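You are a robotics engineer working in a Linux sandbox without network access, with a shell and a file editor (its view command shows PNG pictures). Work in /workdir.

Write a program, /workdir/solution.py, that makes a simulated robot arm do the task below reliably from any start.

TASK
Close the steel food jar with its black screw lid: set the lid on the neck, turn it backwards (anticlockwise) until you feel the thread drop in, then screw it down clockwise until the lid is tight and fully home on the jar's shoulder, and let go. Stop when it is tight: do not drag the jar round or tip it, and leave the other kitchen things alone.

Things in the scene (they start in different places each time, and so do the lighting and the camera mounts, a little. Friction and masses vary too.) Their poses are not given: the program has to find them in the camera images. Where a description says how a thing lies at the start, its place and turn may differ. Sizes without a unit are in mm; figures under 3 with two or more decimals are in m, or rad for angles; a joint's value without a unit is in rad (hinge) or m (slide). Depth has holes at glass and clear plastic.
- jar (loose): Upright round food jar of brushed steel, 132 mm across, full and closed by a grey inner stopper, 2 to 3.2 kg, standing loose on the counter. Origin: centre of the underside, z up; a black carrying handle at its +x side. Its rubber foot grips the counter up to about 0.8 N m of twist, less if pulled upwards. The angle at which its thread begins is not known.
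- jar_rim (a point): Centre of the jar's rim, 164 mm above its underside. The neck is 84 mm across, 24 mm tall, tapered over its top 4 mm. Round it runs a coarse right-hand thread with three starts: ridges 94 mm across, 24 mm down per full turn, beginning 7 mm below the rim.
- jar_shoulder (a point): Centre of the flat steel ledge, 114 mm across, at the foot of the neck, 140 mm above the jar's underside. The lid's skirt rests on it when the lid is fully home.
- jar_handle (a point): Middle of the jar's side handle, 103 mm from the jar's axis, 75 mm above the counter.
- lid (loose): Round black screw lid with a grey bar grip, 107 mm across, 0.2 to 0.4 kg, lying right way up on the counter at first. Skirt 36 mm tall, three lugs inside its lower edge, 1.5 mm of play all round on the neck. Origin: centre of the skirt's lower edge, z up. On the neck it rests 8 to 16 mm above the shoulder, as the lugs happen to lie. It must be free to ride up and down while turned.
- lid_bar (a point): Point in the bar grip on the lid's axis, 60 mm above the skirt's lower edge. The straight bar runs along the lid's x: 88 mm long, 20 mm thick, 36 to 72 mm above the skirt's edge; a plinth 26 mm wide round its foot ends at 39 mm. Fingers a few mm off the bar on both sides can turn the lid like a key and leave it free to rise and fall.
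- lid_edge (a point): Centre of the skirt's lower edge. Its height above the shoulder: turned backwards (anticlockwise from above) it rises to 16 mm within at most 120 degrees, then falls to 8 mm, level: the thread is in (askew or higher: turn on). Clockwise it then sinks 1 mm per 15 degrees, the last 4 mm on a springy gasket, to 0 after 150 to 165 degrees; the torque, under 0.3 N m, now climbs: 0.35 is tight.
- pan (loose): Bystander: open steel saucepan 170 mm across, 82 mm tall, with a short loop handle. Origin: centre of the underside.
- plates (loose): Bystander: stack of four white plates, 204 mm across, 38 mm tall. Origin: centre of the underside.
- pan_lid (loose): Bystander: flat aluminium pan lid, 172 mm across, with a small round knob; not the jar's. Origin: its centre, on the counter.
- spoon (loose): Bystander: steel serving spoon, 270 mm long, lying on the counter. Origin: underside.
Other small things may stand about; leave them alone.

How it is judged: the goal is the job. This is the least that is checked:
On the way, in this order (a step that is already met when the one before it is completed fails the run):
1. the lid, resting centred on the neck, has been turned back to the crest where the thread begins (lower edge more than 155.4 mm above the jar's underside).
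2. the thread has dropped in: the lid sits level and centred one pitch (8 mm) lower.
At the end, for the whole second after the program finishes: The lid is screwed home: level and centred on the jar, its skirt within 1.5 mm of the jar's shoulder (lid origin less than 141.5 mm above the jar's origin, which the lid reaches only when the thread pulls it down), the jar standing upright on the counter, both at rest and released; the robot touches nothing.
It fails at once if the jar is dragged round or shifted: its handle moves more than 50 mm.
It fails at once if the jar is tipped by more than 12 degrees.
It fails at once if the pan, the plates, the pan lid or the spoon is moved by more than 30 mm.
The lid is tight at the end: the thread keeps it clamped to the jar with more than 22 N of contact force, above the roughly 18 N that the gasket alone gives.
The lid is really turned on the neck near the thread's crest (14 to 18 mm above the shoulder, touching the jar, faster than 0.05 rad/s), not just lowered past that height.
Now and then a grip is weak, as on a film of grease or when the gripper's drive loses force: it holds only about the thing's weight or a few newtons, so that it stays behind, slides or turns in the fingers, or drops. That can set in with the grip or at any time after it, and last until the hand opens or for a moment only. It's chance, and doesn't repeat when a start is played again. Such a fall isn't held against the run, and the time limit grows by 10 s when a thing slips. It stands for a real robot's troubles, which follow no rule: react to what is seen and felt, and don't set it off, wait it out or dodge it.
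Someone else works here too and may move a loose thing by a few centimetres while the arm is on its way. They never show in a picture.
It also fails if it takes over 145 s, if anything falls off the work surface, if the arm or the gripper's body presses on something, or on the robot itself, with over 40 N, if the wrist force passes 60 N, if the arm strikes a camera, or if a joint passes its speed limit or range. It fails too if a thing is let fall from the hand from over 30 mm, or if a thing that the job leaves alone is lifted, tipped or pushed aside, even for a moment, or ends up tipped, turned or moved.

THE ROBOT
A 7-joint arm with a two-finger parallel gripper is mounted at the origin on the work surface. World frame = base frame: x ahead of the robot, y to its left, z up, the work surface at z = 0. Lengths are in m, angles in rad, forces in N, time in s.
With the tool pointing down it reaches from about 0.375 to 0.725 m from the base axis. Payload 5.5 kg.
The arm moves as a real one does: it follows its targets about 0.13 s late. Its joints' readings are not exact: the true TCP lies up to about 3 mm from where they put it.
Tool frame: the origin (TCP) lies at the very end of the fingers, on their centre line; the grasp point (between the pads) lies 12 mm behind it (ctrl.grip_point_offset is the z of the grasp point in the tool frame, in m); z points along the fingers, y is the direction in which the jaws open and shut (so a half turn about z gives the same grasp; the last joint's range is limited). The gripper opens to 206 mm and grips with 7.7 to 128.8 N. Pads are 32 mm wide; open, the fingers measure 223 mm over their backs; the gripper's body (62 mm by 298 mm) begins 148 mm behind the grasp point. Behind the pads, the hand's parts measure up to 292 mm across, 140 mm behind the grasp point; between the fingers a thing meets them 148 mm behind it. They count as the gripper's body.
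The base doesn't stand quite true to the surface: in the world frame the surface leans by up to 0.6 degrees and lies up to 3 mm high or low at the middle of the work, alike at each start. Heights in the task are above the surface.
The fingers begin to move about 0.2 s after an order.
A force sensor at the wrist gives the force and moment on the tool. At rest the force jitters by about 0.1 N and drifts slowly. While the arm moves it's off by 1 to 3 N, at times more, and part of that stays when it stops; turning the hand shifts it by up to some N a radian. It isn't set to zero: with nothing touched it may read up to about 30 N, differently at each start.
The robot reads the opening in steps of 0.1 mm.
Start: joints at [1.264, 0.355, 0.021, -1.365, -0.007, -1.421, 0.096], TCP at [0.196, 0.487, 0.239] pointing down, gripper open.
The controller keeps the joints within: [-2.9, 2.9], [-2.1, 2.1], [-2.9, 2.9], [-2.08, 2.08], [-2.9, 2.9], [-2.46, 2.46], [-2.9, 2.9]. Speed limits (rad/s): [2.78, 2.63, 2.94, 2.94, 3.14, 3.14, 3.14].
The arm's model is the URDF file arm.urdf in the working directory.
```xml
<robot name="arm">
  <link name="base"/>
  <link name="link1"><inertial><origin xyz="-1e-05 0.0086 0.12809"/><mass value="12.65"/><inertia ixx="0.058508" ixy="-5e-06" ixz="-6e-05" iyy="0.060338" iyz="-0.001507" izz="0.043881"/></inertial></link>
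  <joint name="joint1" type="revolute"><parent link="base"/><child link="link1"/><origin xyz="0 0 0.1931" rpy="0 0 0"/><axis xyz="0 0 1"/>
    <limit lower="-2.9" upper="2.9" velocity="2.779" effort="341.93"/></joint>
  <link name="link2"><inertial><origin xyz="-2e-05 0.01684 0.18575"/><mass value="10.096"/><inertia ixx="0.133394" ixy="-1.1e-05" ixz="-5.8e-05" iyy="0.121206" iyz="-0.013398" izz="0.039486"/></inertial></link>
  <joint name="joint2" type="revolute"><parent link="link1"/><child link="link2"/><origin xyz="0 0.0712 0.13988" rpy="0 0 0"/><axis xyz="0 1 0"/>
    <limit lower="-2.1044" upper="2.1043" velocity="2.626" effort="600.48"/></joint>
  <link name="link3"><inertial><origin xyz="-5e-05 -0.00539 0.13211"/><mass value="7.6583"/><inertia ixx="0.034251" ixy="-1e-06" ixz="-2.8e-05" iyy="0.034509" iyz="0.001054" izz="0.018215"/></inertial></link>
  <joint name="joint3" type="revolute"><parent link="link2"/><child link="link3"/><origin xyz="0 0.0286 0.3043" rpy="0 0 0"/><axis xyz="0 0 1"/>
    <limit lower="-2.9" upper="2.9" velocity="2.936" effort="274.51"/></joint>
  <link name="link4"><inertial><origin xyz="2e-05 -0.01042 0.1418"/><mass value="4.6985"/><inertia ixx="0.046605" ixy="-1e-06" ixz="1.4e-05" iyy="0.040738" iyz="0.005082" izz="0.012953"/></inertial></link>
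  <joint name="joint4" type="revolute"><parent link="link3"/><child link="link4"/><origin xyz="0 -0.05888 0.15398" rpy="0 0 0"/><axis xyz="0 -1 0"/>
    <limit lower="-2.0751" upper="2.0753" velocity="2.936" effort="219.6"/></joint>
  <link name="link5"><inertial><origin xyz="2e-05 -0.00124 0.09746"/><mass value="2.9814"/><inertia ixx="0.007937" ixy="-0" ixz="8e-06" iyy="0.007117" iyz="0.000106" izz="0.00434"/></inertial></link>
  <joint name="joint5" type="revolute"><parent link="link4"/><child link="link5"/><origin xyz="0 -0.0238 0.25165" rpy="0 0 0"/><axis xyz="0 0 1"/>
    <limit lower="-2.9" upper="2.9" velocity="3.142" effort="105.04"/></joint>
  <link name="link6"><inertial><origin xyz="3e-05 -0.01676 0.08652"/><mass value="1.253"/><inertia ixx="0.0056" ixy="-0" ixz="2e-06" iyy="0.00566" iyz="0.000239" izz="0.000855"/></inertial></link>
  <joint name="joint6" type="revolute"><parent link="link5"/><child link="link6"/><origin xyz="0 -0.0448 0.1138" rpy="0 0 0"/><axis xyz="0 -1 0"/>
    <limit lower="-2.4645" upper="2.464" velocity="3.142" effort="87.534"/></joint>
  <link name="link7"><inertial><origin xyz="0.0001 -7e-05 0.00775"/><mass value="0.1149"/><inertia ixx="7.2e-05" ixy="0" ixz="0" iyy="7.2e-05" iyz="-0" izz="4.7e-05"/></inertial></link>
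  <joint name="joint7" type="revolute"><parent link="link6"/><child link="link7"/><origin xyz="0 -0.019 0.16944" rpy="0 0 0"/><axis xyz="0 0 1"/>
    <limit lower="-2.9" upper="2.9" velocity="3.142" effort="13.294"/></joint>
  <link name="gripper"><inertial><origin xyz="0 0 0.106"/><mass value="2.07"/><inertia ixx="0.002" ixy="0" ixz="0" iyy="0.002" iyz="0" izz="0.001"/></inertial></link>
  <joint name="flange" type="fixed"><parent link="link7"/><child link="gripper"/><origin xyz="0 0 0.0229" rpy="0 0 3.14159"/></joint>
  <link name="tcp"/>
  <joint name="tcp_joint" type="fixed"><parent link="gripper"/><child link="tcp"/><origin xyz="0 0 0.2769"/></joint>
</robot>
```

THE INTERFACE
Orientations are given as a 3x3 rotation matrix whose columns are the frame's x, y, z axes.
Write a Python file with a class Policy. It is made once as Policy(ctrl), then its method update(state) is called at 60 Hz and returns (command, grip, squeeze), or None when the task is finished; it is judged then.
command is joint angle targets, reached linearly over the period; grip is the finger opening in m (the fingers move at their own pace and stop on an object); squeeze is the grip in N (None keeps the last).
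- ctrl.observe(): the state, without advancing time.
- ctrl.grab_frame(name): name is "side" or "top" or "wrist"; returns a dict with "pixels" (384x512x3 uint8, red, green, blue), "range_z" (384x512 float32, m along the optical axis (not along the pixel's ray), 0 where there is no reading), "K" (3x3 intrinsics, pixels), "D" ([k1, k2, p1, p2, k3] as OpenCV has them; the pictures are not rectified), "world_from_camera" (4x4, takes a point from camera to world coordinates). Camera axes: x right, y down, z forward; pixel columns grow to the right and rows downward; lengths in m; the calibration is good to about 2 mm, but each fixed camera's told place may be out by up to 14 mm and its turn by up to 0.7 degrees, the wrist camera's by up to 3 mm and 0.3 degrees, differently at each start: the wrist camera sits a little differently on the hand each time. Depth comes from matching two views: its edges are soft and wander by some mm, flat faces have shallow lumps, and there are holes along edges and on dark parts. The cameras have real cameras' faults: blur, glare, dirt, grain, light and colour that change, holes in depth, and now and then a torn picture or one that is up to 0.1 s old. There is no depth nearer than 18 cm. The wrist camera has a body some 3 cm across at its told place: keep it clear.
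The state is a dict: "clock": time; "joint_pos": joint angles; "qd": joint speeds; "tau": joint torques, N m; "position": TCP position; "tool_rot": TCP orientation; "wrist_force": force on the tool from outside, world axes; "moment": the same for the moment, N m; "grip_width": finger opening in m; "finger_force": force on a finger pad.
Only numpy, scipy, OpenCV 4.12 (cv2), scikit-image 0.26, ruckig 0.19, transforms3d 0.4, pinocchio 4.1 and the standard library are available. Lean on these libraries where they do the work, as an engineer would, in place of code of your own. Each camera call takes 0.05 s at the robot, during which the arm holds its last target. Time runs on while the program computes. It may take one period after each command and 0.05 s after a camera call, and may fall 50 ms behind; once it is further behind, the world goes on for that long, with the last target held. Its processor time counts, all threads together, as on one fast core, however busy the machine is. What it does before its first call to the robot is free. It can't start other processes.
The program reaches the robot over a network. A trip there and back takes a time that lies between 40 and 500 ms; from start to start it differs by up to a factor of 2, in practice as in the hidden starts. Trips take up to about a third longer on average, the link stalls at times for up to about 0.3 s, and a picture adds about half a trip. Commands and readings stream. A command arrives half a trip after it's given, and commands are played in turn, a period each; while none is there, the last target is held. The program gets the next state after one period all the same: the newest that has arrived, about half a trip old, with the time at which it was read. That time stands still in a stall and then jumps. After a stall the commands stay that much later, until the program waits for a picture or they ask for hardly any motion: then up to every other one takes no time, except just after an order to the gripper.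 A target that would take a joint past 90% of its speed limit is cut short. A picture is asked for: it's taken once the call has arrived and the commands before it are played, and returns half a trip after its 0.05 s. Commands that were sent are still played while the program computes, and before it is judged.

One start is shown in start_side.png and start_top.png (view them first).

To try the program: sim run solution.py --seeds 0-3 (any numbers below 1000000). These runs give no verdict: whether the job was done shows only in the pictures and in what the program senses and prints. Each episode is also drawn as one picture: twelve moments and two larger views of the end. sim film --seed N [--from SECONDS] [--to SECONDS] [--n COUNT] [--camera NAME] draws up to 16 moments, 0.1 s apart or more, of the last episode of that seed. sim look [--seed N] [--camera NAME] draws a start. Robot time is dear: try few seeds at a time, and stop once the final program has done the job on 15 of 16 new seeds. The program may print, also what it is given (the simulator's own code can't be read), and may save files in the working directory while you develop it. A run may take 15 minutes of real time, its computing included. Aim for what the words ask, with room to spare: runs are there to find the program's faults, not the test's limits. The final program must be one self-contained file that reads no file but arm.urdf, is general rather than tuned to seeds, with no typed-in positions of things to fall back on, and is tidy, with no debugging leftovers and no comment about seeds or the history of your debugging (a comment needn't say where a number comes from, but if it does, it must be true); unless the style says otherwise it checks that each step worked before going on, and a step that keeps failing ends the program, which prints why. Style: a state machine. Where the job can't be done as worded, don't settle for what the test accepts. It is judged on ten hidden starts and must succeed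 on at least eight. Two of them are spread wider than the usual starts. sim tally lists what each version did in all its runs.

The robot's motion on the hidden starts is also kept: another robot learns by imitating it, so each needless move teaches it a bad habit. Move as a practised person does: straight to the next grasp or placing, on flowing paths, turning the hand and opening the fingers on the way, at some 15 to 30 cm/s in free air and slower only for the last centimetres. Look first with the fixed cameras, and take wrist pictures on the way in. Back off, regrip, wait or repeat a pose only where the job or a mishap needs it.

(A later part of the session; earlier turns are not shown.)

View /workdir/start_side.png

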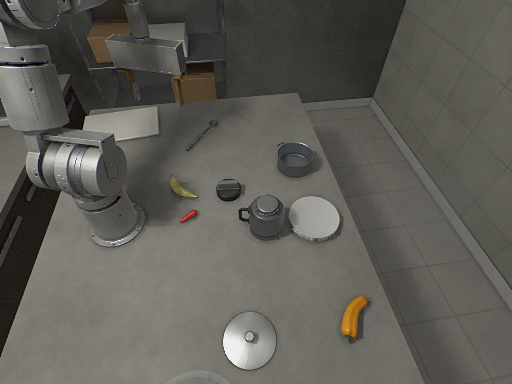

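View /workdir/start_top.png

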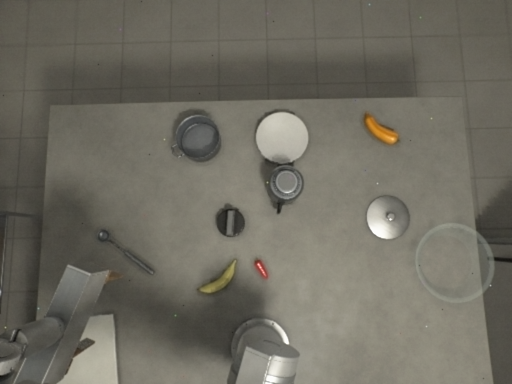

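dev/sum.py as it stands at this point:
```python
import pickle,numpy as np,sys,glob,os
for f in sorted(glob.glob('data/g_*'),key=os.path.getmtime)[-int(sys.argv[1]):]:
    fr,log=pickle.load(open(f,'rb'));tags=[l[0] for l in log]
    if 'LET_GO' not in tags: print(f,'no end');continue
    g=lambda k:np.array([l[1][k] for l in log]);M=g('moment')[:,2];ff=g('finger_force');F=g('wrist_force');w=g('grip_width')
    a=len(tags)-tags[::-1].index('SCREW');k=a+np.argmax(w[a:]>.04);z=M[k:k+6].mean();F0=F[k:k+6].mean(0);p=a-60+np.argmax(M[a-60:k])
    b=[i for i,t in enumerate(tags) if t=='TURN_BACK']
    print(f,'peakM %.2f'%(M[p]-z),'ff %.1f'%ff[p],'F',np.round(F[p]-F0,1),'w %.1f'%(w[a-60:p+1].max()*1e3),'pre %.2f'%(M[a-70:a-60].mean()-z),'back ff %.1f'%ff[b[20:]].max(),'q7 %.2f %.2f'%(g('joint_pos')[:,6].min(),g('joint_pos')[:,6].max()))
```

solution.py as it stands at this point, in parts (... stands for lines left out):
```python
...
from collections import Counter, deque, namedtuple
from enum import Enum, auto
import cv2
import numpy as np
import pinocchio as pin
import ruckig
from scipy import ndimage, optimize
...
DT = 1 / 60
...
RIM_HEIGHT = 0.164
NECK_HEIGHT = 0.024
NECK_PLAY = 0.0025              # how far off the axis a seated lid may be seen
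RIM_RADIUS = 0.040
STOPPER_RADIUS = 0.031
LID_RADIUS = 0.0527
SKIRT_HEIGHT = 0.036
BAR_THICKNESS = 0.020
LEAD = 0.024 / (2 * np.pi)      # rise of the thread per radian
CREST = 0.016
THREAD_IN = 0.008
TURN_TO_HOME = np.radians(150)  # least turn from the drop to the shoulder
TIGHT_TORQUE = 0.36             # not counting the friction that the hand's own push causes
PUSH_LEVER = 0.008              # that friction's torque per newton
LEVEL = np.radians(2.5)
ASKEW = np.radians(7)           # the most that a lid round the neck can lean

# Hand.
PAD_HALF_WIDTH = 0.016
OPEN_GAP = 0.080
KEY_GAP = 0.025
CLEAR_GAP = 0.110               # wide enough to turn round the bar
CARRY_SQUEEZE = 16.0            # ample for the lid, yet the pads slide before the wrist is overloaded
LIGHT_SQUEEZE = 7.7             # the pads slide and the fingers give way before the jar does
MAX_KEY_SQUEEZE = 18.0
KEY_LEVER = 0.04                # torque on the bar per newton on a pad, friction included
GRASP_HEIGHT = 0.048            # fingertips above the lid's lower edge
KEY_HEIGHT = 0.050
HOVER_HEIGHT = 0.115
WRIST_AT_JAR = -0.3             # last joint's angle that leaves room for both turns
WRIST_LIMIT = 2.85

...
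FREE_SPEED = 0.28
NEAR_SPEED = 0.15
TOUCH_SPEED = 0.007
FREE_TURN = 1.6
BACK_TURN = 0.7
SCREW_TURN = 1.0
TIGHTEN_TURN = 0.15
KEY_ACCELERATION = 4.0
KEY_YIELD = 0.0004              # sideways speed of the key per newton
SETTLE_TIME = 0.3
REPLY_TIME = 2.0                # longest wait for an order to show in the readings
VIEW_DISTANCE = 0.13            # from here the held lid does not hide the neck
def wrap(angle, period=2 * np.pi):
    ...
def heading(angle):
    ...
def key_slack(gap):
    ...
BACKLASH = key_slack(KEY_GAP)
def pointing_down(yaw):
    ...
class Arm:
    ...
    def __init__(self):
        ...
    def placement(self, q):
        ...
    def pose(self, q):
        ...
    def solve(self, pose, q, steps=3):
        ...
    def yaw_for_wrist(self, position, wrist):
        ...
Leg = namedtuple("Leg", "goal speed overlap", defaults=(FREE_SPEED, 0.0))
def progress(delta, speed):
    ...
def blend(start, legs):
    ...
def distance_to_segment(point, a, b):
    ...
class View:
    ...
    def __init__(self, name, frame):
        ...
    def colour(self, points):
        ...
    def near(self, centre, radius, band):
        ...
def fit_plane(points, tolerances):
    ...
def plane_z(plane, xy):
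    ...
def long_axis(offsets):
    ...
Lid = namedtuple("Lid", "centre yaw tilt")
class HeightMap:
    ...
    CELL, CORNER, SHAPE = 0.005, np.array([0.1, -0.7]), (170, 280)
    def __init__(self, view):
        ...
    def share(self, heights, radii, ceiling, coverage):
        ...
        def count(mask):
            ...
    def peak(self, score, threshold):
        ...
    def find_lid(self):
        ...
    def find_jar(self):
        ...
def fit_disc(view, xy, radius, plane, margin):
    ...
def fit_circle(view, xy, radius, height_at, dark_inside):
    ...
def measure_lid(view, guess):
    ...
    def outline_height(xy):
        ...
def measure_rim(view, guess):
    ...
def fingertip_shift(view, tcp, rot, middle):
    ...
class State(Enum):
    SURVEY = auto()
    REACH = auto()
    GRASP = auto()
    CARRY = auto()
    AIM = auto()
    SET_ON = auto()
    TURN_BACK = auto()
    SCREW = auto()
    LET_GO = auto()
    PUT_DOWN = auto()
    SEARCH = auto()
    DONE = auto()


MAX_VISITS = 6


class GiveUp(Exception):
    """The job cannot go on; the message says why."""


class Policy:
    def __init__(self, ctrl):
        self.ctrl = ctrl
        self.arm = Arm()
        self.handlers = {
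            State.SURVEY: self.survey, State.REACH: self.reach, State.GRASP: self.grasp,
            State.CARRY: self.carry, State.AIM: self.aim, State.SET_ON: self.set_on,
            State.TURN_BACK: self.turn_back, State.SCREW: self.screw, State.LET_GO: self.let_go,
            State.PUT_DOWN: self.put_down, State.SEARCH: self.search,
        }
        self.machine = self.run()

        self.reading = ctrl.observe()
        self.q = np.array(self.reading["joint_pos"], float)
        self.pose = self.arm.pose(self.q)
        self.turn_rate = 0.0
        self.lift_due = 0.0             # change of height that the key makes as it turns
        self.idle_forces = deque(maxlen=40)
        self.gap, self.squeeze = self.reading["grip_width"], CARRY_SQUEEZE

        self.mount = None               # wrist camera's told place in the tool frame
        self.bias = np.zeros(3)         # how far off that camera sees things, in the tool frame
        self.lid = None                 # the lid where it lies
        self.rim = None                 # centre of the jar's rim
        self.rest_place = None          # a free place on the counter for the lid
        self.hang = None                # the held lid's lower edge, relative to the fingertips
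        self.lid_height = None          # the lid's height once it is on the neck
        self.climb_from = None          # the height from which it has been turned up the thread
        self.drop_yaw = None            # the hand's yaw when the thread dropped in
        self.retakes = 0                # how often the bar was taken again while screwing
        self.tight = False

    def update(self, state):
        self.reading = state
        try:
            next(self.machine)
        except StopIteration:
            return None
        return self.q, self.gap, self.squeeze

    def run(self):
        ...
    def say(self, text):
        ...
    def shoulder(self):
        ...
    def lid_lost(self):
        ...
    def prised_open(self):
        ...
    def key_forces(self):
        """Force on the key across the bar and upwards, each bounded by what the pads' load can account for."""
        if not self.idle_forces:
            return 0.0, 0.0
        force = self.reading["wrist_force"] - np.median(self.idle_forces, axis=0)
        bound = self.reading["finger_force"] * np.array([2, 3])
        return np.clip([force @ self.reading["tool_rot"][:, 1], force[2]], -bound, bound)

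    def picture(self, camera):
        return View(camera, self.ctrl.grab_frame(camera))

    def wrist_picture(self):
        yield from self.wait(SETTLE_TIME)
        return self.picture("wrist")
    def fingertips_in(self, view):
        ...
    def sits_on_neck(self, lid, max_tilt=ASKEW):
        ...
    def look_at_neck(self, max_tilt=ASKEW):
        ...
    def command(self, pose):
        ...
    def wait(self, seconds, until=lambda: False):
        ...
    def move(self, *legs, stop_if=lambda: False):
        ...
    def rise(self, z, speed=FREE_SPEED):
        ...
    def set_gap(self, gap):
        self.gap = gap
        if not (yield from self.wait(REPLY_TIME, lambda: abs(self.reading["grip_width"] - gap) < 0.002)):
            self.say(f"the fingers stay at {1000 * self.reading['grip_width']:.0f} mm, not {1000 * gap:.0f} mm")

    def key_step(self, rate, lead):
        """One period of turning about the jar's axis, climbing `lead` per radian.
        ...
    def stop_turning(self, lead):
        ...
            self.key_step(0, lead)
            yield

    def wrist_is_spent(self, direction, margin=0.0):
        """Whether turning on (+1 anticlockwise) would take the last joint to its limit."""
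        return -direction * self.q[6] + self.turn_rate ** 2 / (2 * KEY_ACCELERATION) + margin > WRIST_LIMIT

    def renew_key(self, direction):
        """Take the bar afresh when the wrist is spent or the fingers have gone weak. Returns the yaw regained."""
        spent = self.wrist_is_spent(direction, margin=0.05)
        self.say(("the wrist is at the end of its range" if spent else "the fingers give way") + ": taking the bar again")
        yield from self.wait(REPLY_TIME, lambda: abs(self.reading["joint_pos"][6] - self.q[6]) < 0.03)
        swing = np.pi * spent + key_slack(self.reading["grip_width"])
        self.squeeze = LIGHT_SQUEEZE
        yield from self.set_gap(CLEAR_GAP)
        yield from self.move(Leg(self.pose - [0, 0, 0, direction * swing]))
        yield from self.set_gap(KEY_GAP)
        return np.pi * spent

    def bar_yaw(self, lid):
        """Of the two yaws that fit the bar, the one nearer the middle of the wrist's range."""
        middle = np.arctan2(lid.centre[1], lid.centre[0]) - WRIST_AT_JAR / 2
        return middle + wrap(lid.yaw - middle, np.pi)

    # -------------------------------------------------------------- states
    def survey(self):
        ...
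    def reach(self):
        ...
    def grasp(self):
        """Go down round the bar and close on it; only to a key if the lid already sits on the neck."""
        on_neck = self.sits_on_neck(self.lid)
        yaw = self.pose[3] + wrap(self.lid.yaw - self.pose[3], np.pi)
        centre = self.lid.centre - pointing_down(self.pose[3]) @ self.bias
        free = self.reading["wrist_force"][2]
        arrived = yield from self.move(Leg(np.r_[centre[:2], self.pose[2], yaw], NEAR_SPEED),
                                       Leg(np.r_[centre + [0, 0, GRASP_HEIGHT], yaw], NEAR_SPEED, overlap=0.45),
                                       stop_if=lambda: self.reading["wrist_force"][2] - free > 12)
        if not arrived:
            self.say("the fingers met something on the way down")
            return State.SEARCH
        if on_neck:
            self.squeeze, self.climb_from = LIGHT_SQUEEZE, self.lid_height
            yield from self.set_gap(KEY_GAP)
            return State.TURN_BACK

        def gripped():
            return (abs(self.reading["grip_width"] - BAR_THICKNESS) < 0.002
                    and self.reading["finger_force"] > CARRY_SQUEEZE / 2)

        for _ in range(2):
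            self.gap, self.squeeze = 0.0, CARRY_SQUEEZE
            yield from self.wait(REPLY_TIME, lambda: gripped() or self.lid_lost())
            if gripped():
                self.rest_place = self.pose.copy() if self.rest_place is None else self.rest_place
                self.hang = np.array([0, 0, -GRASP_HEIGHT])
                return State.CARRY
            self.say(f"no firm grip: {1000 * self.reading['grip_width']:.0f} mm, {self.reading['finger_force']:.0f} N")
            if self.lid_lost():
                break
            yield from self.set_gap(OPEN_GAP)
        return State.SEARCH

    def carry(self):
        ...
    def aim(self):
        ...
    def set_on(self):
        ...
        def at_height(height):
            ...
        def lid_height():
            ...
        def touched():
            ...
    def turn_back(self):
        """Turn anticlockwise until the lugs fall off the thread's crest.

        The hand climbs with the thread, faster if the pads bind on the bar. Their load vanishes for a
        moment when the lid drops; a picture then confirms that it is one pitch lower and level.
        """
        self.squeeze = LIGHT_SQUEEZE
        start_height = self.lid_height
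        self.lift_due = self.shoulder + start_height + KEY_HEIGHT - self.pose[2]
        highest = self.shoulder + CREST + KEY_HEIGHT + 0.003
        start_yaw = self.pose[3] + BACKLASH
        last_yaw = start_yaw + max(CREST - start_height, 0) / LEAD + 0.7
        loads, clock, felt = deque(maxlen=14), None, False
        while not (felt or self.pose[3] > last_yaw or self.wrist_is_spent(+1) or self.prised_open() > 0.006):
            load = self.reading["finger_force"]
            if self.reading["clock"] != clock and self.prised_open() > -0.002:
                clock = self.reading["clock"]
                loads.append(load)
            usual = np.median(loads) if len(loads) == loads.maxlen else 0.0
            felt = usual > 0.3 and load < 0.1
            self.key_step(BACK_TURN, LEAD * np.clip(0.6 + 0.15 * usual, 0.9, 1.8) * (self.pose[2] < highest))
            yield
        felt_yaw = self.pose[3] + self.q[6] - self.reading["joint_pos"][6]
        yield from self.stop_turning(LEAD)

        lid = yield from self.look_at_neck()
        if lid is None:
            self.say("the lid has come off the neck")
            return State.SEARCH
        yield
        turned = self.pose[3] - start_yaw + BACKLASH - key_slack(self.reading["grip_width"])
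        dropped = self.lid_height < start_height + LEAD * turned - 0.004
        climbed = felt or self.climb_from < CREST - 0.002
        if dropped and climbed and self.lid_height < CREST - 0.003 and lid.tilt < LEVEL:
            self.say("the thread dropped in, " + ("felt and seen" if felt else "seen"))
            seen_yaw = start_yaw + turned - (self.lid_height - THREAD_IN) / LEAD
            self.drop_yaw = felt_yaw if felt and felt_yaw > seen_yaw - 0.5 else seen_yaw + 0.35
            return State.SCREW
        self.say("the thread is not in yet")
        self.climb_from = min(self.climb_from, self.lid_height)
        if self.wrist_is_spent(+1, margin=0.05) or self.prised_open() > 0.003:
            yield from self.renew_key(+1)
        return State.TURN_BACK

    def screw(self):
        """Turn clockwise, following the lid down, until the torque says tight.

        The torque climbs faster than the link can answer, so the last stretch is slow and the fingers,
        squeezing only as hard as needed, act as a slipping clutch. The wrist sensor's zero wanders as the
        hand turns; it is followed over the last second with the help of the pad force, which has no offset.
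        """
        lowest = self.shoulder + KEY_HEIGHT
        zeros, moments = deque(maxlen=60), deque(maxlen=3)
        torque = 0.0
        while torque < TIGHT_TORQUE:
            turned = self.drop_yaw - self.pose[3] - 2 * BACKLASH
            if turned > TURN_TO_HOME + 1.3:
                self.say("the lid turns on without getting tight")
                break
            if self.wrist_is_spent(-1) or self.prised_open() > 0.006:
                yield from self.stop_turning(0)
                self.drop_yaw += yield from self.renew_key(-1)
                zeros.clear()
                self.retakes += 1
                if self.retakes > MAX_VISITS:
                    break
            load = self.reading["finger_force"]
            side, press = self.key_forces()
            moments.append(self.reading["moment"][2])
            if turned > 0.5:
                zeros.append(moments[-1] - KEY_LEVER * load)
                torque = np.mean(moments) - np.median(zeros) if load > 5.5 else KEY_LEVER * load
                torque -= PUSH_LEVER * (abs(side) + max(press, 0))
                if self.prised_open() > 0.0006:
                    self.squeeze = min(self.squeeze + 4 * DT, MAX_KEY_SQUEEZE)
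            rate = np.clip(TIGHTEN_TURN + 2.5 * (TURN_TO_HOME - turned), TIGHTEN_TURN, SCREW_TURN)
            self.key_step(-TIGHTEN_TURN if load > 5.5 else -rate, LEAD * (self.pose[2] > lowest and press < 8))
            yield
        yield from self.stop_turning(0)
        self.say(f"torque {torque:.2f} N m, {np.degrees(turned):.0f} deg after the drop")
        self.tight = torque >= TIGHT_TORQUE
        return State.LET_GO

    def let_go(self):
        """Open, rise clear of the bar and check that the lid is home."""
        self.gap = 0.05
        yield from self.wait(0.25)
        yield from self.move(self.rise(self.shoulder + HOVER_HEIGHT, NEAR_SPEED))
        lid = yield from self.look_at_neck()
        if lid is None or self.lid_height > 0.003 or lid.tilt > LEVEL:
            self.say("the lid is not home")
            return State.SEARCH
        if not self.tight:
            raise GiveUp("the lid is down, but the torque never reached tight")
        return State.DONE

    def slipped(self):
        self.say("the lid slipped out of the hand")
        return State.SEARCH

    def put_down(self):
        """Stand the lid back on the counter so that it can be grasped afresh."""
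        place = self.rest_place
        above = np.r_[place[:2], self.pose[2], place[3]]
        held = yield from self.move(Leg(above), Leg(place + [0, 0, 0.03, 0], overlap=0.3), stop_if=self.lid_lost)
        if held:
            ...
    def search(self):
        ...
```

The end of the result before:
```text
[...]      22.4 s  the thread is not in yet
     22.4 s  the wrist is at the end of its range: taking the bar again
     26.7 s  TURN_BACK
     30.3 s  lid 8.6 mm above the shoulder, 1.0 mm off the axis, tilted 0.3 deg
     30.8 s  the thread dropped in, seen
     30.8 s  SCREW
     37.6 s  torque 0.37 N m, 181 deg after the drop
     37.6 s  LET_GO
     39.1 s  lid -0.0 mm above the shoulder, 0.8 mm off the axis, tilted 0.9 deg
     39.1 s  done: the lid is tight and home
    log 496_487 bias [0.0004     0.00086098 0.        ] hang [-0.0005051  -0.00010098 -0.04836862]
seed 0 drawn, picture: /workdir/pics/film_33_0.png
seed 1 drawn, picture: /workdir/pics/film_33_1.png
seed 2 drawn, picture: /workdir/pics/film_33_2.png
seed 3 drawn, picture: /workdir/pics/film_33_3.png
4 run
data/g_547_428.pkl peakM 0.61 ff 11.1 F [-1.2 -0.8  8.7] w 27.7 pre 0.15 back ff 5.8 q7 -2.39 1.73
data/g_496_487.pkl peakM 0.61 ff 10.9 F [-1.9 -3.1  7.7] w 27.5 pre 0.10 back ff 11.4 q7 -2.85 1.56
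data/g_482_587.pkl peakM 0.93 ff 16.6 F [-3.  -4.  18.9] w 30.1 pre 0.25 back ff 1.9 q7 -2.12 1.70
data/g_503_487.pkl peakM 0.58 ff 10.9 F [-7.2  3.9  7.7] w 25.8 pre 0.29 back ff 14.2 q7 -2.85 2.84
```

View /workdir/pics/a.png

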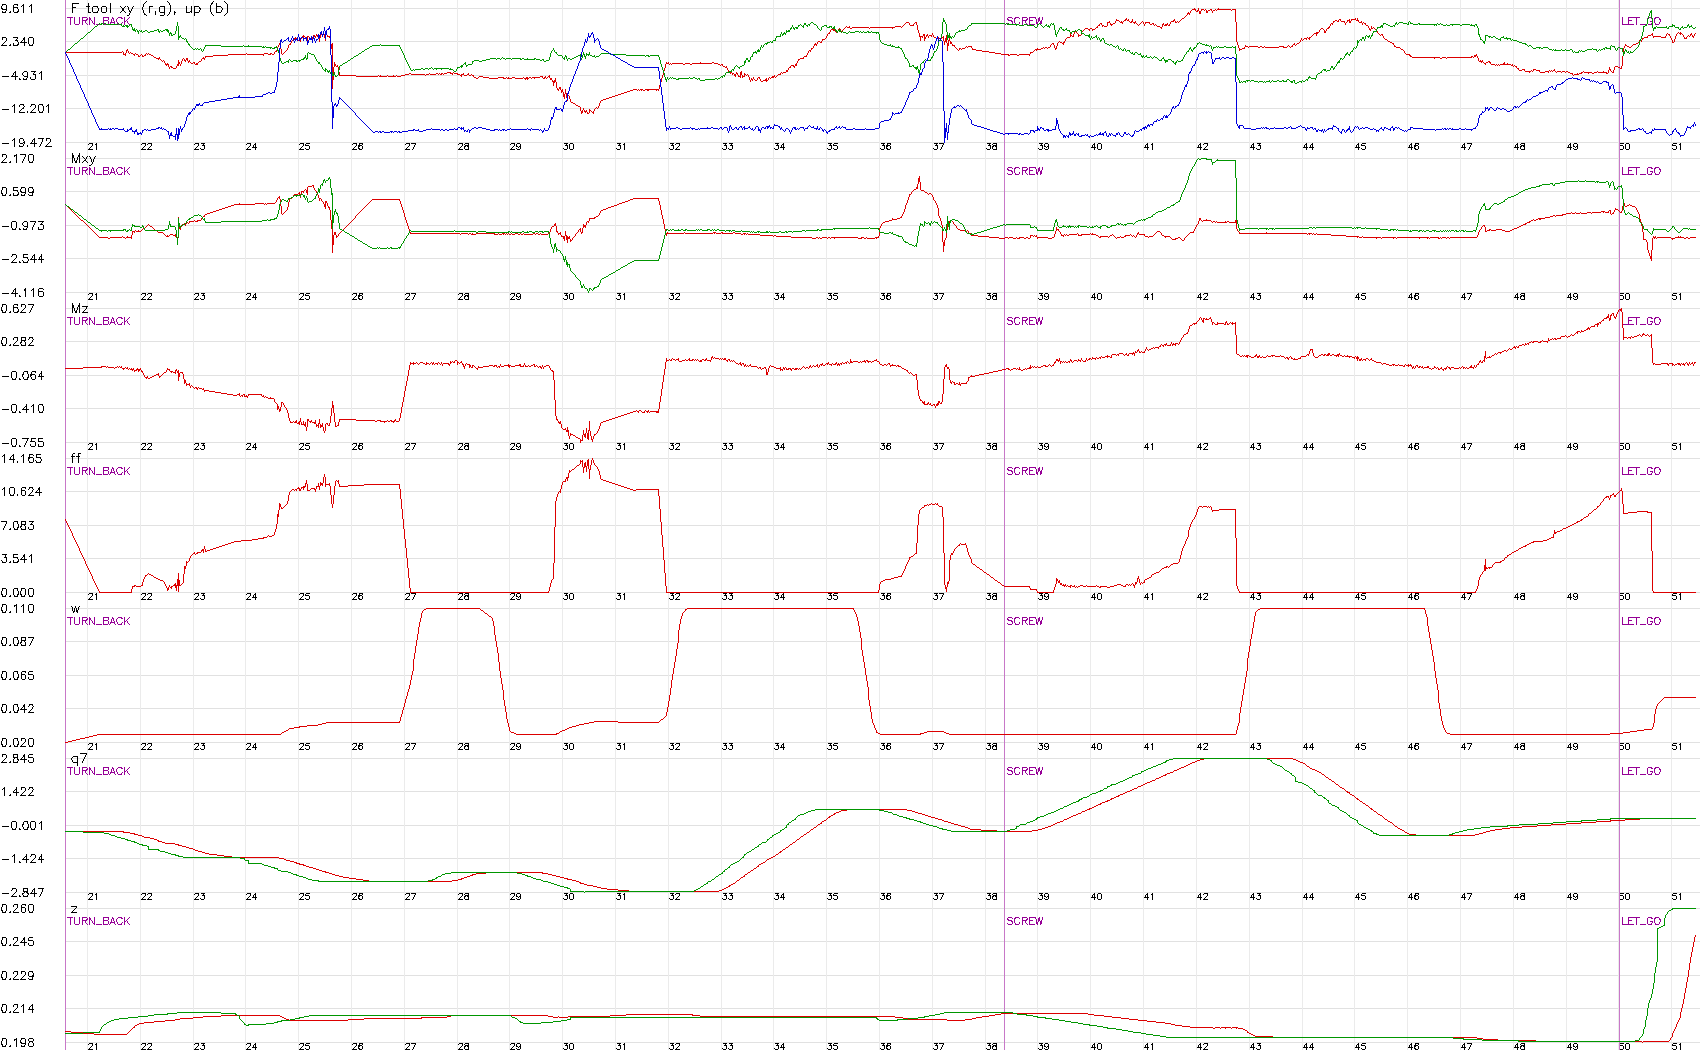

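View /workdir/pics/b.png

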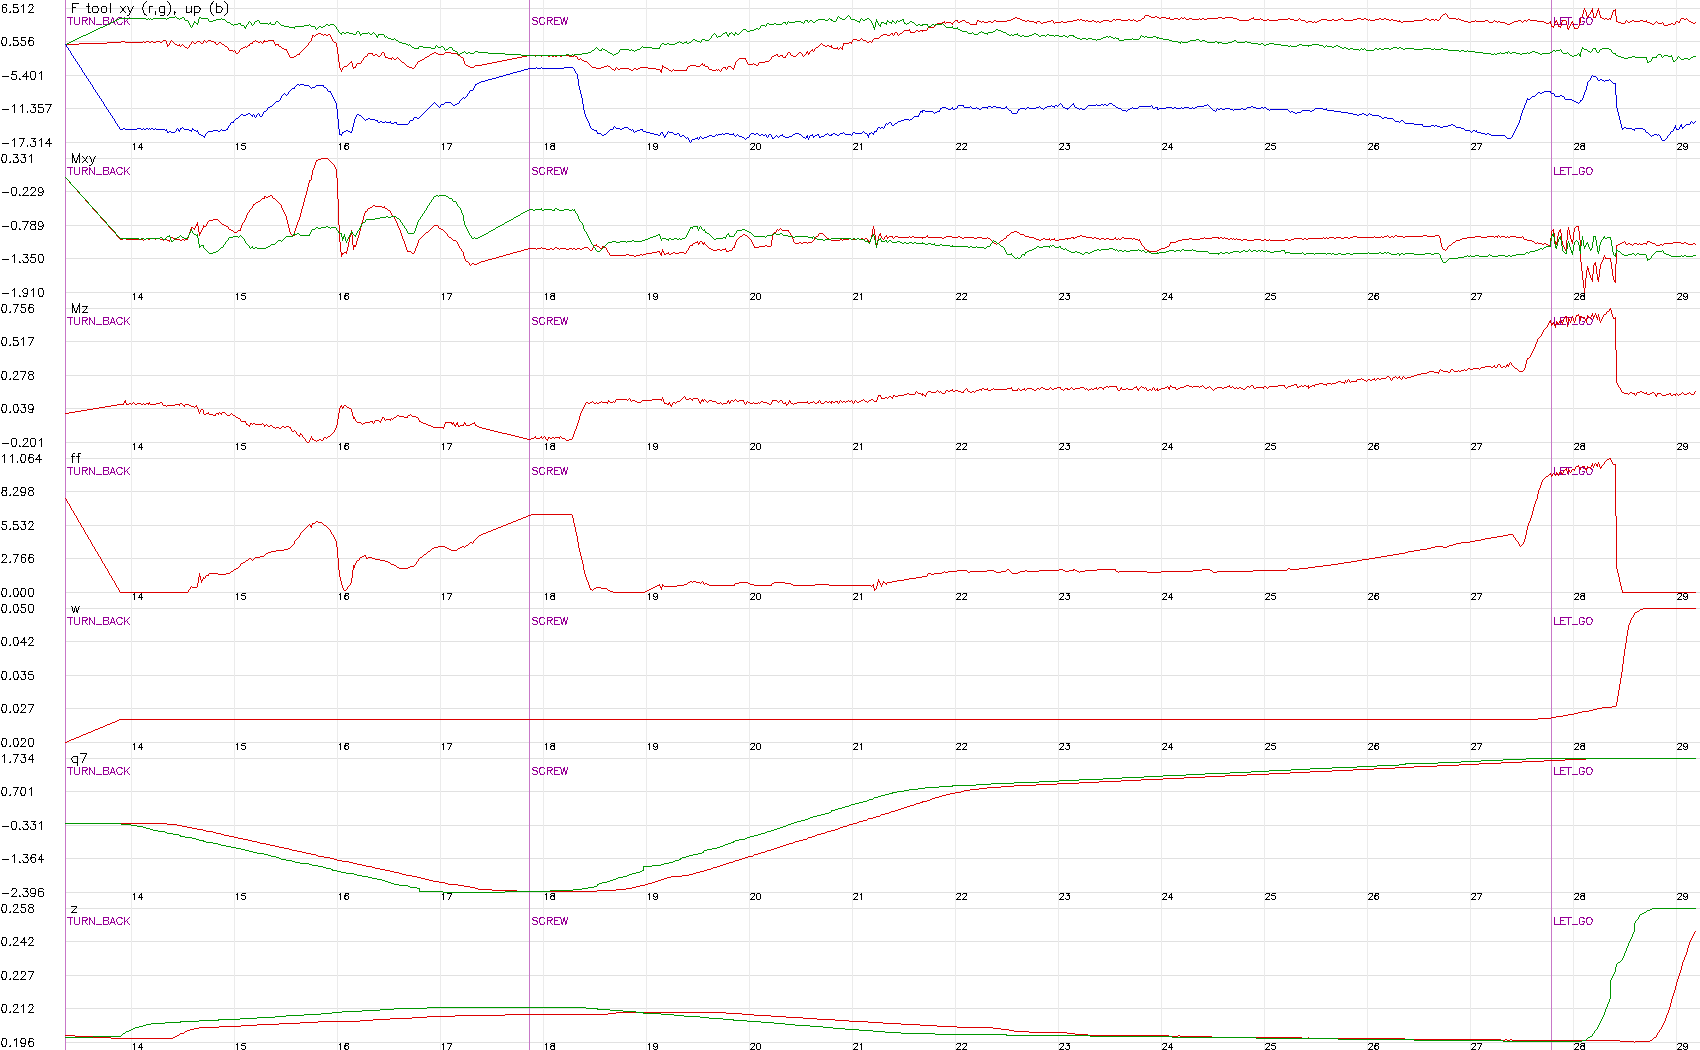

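```bash
cd /workdir; python - <<'E'
s=open('solution.py').read()
def rep(a,b,n=1):
    global s
    assert s.count(a)==n,a
    s=s.replace(a,b)
rep("MAX_KEY_SQUEEZE = 18.0\nKEY_LEVER = 0.04                # torque on the bar per newton on a pad, friction included","MAX_KEY_SQUEEZE = 14.0\nKEY_LEVER = 0.036               # torque on the bar per newton on a pad, with little friction")
rep("TIGHT_TORQUE = 0.36 ","TIGHT_TORQUE = 0.35 ")
rep("PUSH_LEVER = 0.008","PUSH_LEVER = 0.007")
rep("felt = usual > 0.3 and load < 0.1\n","felt = usual > 0.3 and load < 0.1 + 0.08 * usual\n")
rep('''        yield from self.stop_turning(LEAD)

        lid = yield from self.look_at_neck()
        if lid is None:
            self.say("the lid has come off the neck")
            return State.SEARCH
        yield
        turned = self.pose[3] - start_yaw + BACKLASH - key_slack(self.reading["grip_width"])
        dropped = self.lid_height < start_height + LEAD * turned - 0.004
''','''        weak = self.prised_open() > 0.006
        yield from self.stop_turning(LEAD)
        spent = self.wrist_is_spent(+1, margin=0.1)
        yield from self.move(Leg(self.pose - [0, 0, 0, key_slack(self.reading["grip_width"])]))

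        lid = yield from self.look_at_neck()
        if lid is None:
            self.say("the lid has come off the neck")
            return State.SEARCH
        dropped = self.lid_height < start_height + LEAD * (self.pose[3] - start_yaw) - 0.004
''')
rep('''        start_yaw = self.pose[3] + BACKLASH
        last_yaw = start_yaw + max(''','''        start_yaw = self.pose[3]
        last_yaw = start_yaw + BACKLASH + max(''')
rep("seen_yaw = start_yaw + turned - (self.lid_height - THREAD_IN) / LEAD","seen_yaw = self.pose[3] + BACKLASH - (self.lid_height - THREAD_IN) / LEAD")
rep('''        if self.wrist_is_spent(+1, margin=0.05) or self.prised_open() > 0.003:
            yield from self.renew_key(+1)
''','''        if spent or weak:
            yield from self.renew_key(-np.pi * spent)
''')
i=s.index('    def renew_key'); j=s.index('    def bar_yaw')
s=s[:i]+'''    def renew_key(self, swing):
        """Let go of the bar, turn the hand by `swing` and close the key again."""
        self.say("taking the bar again: " + ("the wrist is at its limit" if abs(swing) > 2 else "the fingers give way"))
        self.squeeze = LIGHT_SQUEEZE
        yield from self.set_gap(CLEAR_GAP)
        yield from self.move(Leg(self.pose + [0, 0, 0, swing]))
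        yield from self.set_gap(KEY_GAP)

'''+s[j:]
i=s.index('    def screw'); j=s.index('    def slipped')
s=s[:i]+'''    def screw(self):
        """Turn clockwise, following the lid down, until the torque says tight.

        The torque climbs faster than the link can answer, so the last stretch is slow and the fingers,
        squeezing only as hard as needed, act as a slipping clutch. The wrist sensor's zero wanders as the
        hand turns; it is followed over a short arc with the help of the pad force, which has no offset.
        """
        lowest = self.shoulder + KEY_HEIGHT
        zeros, torques = deque(), deque([0.0], maxlen=4)
        while min(torques) < TIGHT_TORQUE:
            turned = self.drop_yaw - self.pose[3] - 2 * BACKLASH
            if turned > TURN_TO_HOME + 1.3:
                self.say("the lid turns on without getting tight")
                break
            if self.wrist_is_spent(-1) or self.prised_open() > 0.007:
                half_turn = np.pi * self.wrist_is_spent(-1)
                yield from self.stop_turning(0)
                yield from self.wait(REPLY_TIME, lambda: abs(self.reading["joint_pos"][6] - self.q[6]) < 0.03)
                yield from self.renew_key(half_turn + key_slack(self.reading["grip_width"]))
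                self.drop_yaw += half_turn
                return State.SCREW
            load, moment = self.reading["finger_force"], self.reading["moment"][2]
            side, press = self.key_forces()
            zeros.append((turned, moment - KEY_LEVER * load))
            while zeros[0][0] < turned - 0.3:
                zeros.popleft()
            loaded = turned > 0.5 and load > 5.5
            torque = moment - np.median([zero for _, zero in zeros]) - PUSH_LEVER * (abs(side) + max(press, 0))
            torques.append(torque if loaded else 0.0)
            if loaded and self.prised_open() > 0.0006:
                self.squeeze = min(self.squeeze + 4 * DT, MAX_KEY_SQUEEZE)
            rate = np.clip(TIGHTEN_TURN + 2.5 * (TURN_TO_HOME - turned), TIGHTEN_TURN, SCREW_TURN)
            self.key_step(-TIGHTEN_TURN if loaded else -rate, LEAD * (self.pose[2] > lowest and press < 8))
            yield
        yield from self.stop_turning(0)
        self.say(f"stopped {np.degrees(turned):.0f} deg after the drop")
        return State.LET_GO

    def let_go(self):
        """Open, rise clear of the bar, and check that the lid is home and was turned tight."""
        self.gap = RELEASE_GAP
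        yield from self.wait(0.25)
        yield from self.move(self.rise(self.shoulder + HOVER_HEIGHT, NEAR_SPEED))
        yield from self.set_gap(RELEASE_GAP)
        lid = yield from self.look_at_neck()
        if lid is None:
            self.say("the lid is not on the neck")
            return State.SEARCH
        peak, net = self.peak_torque()
        self.say(f"peak torque {peak:.2f} N m, {net:.2f} N m without the hand's push")
        if self.lid_height < HOME and lid.tilt < LEVEL and net > TIGHT_TORQUE:
            return State.DONE
        self.say("the lid is not yet tight and home")
        self.lid = lid
        return State.REACH

'''+s[j:]
rep('''    def picture(self, camera):''','''    def peak_torque(self):
        """The greatest recent torque on the bar against the zero read after letting go: in all, and net of the push."""
        wrenches = np.array([np.r_[r["wrist_force"], r["moment"][2]] for r in self.recent])
        free = np.array([r["finger_force"] < 0.1 and r["grip_width"] > KEY_GAP + 0.01 for r in self.recent])
        wrenches = ndimage.median_filter(wrenches - np.median(wrenches[free][-20:], axis=0), (5, 1))
        push = np.hypot(wrenches[:, 0], wrenches[:, 1]) + np.maximum(wrenches[:, 2], 0)
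        return wrenches[:, 3].max(), (wrenches[:, 3] - PUSH_LEVER * push).max()

    def picture(self, camera):''')
rep('''        self.reading = state
''','''        self.reading = state
        self.recent.append(state)
''')
rep('''        self.reading = ctrl.observe()
''','''        self.reading = ctrl.observe()
        self.recent = deque(maxlen=150)
''')
rep('''        self.retakes = 0                # how often the bar was taken again while screwing
        self.tight = False
''','')
rep("CLEAR_GAP = ","RELEASE_GAP = 0.050\nCLEAR_GAP = ")
rep("THREAD_IN = 0.008\n","THREAD_IN = 0.008\nHOME = 0.0025                   # as near the shoulder as the camera can tell\n")
rep('''            yield from self.set_gap(KEY_GAP)
            return State.TURN_BACK
''','''            yield from self.set_gap(KEY_GAP)
            if self.lid_height > THREAD_IN / 2 or self.lid.tilt > LEVEL:
                return State.TURN_BACK
            self.drop_yaw = self.pose[3] + BACKLASH + TURN_TO_HOME
            return State.SCREW
''')
rep('''        if not (yield from self.wait(REPLY_TIME, lambda: abs(self.reading["grip_width"] - gap) < 0.002)):
            self.say(f"the fingers stay at {1000 * self.reading['grip_width']:.0f} mm, not {1000 * gap:.0f} mm")
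''','''        if not (yield from self.wait(REPLY_TIME, lambda: abs(self.reading["grip_width"] - gap) < 0.002)):
            self.say(f"the fingers stay at {1000 * self.reading['grip_width']:.0f} mm, not {1000 * gap:.0f} mm")
            if self.reading["grip_width"] < gap:
                raise GiveUp("the fingers do not open")
''')
rep("MAX_VISITS = 6","MAX_VISITS = 7")
open('solution.py','w').write(s)
E
cat >> dev/inj.py <<'E'
_S=Policy
class Policy(_S):
    def screw(s):
        if s.mode=='loose' and not s.done:
            s.done=True
            while s.drop_yaw-s.pose[3]<2.75:
                s.key_step(-.8,LEAD); yield
            yield from s.stop_turning(0)
            return State.LET_GO
        return (yield from super().screw())
E
sed -i "s/^MODES=.*/MODES=[(501,484,'offaxis'),(481,587,'none'),(548,427,'loose'),(496,487,'offaxis')]/" dev/inj.py; cat solution.py dev/tail.py dev/inj.py > dev/x4.py; sim run dev/x4.py --seeds 0-3; python dev/sum.py 4
```

```text
seed 0: ran (35.86 s, 0.26 s of it while the program computed)
  peaks (forces smoothed over 0.04 s; joint_speed as a share of its limit): {'wrist_N': 17.3, 'joint_speed': 0.39}
  printed:
      0.0 s  SURVEY
      0.0 s  REACH
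    MODE offaxis
      4.8 s  GRASP
      7.2 s  CARRY
      9.3 s  AIM
      9.7 s  SET_ON
     14.8 s  lid 13.4 mm above the shoulder, 0.6 mm off the axis, tilted 0.6 deg
     14.8 s  TURN_BACK
     17.7 s  lid 8.5 mm above the shoulder, 2.8 mm off the axis, tilted 0.6 deg
     17.7 s  the thread dropped in, felt and seen
     17.7 s  SCREW
     32.3 s  stopped 170 deg after the drop
     32.3 s  LET_GO
     33.7 s  lid -1.2 mm above the shoulder, 2.4 mm off the axis, tilted 0.7 deg
     33.7 s  peak torque 0.87 N m, 0.78 N m without the hand's push
     33.7 s  done: the lid is tight and home
    log 503_487 bias [-0.0016      0.00114975  0.        ] hang [ 0.002102    0.00153421 -0.04815272]
seed 1: ran (27.61 s, 0.24 s of it while the program computed)
  peaks (forces smoothed over 0.04 s; joint_speed as a share of its limit): {'wrist_N': 15.91, 'joint_speed': 0.32}
  printed:
      0.0 s  SURVEY
      0.0 s  REACH
    MODE none
      3.5 s  GRASP
      5.9 s  CARRY
      7.9 s  AIM
      8.2 s  SET_ON
     13.6 s  lid 12.3 mm above the shoulder, 1.2 mm off the axis, tilted 0.9 deg
     13.6 s  TURN_BACK
     17.7 s  lid 10.2 mm above the shoulder, 0.5 mm off the axis, tilted 0.6 deg
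     17.7 s  the thread dropped in, felt and seen
     17.7 s  SCREW
     24.1 s  stopped 168 deg after the drop
     24.1 s  LET_GO
     25.5 s  lid -0.2 mm above the shoulder, 0.8 mm off the axis, tilted 0.8 deg
     25.5 s  peak torque 0.59 N m, 0.53 N m without the hand's push
     25.5 s  done: the lid is tight and home
    log 482_587 bias [-0.0016    -0.0009492  0.       ] hang [ 0.00175191  0.00023855 -0.04728915]
seed 2: ran (31.71 s, 0.36 s of it while the program computed)
  peaks (forces smoothed over 0.04 s; joint_speed as a share of its limit): {'wrist_N': 17.41, 'joint_speed': 0.27}; upsets: ['lid was moved 19 mm at 3.2 s']
  printed:
      0.0 s  SURVEY
      0.0 s  REACH
    MODE loose
      3.8 s  GRASP
      6.1 s  CARRY
      7.7 s  AIM
      8.0 s  SET_ON
     13.3 s  lid 11.5 mm above the shoulder, 0.6 mm off the axis, tilted 0.9 deg
     13.3 s  TURN_BACK
     17.1 s  lid 8.7 mm above the shoulder, 1.0 mm off the axis, tilted 0.8 deg
     17.1 s  the thread dropped in, felt and seen
     17.1 s  SCREW
     21.7 s  LET_GO
     23.1 s  lid 0.0 mm above the shoulder, 1.7 mm off the axis, tilted 0.4 deg
     23.1 s  peak torque 0.09 N m, 0.08 N m without the hand's push
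     23.1 s  the lid is not yet tight and home
     23.1 s  REACH
     24.3 s  GRASP
     24.3 s  lid -0.1 mm above the shoulder, 1.6 mm off the axis, tilted 0.3 deg
     26.7 s  SCREW
     28.3 s  stopped 159 deg after the drop
     28.3 s  LET_GO
     29.7 s  lid -0.2 mm above the shoulder, 1.3 mm off the axis, tilted 0.4 deg
     29.7 s  peak torque 0.42 N m, 0.42 N m without the hand's push
     29.7 s  done: the lid is tight and home
    log 547_428 bias [-0.0014      0.00226656  0.        ] hang [ 0.00084333  0.0007914  -0.04793625]
seed 3: ran (25.43 s, 0.26 s of it while the program computed)
  peaks (forces smoothed over 0.04 s; joint_speed as a share of its limit): {'wrist_N': 17.96, 'joint_speed': 0.61}; upsets: ['lid was moved 25 mm at 2.4 s']
  printed:
      0.0 s  SURVEY
      0.0 s  REACH
    MODE offaxis
      3.4 s  GRASP
      5.8 s  CARRY
      7.3 s  AIM
      7.7 s  SET_ON
     11.3 s  lid 15.5 mm above the shoulder, 1.3 mm off the axis, tilted 0.8 deg
     12.3 s  lid 15.6 mm above the shoulder, 0.2 mm off the axis, tilted 0.8 deg
     12.3 s  TURN_BACK
     14.9 s  lid 9.7 mm above the shoulder, 1.5 mm off the axis, tilted 0.5 deg
     14.9 s  the thread dropped in, felt and seen
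     14.9 s  SCREW
     22.0 s  stopped 173 deg after the drop
     22.0 s  LET_GO
     23.4 s  lid -0.1 mm above the shoulder, 1.0 mm off the axis, tilted 0.8 deg
     23.4 s  peak torque 0.99 N m, 0.89 N m without the hand's push
     23.4 s  done: the lid is tight and home
    log 496_487 bias [0.0004     0.00082224 0.        ] hang [-2.82023004e-04 -5.63839980e-05 -4.80765159e-02]
seed 0 drawn, picture: /workdir/pics/film_37_0.png
seed 1 drawn, picture: /workdir/pics/film_37_1.png
seed 2 drawn, picture: /workdir/pics/film_37_2.png
seed 3 drawn, picture: /workdir/pics/film_37_3.png
4 run
data/g_482_587.pkl peakM 0.62 ff 11.1 F [-1.5 -1.9  8.3] w 27.7 pre 0.06 back ff 8.0 q7 -2.05 1.61
data/g_547_428.pkl peakM 0.42 ff 9.3 F [  0.3  -0.2 -17.9] w 26.3 pre -0.00 back ff 5.6 q7 -1.84 1.50
data/g_496_487.pkl peakM 1.01 ff 17.9 F [-3.  -2.5 10.6] w 30.1 pre 0.31 back ff 5.5 q7 -0.99 2.71
data/g_503_487.pkl peakM 0.93 ff 16.1 F [ 0.   0.6 10.9] w 27.6 pre 0.11 back ff 4.6 q7 -1.22 2.47
```

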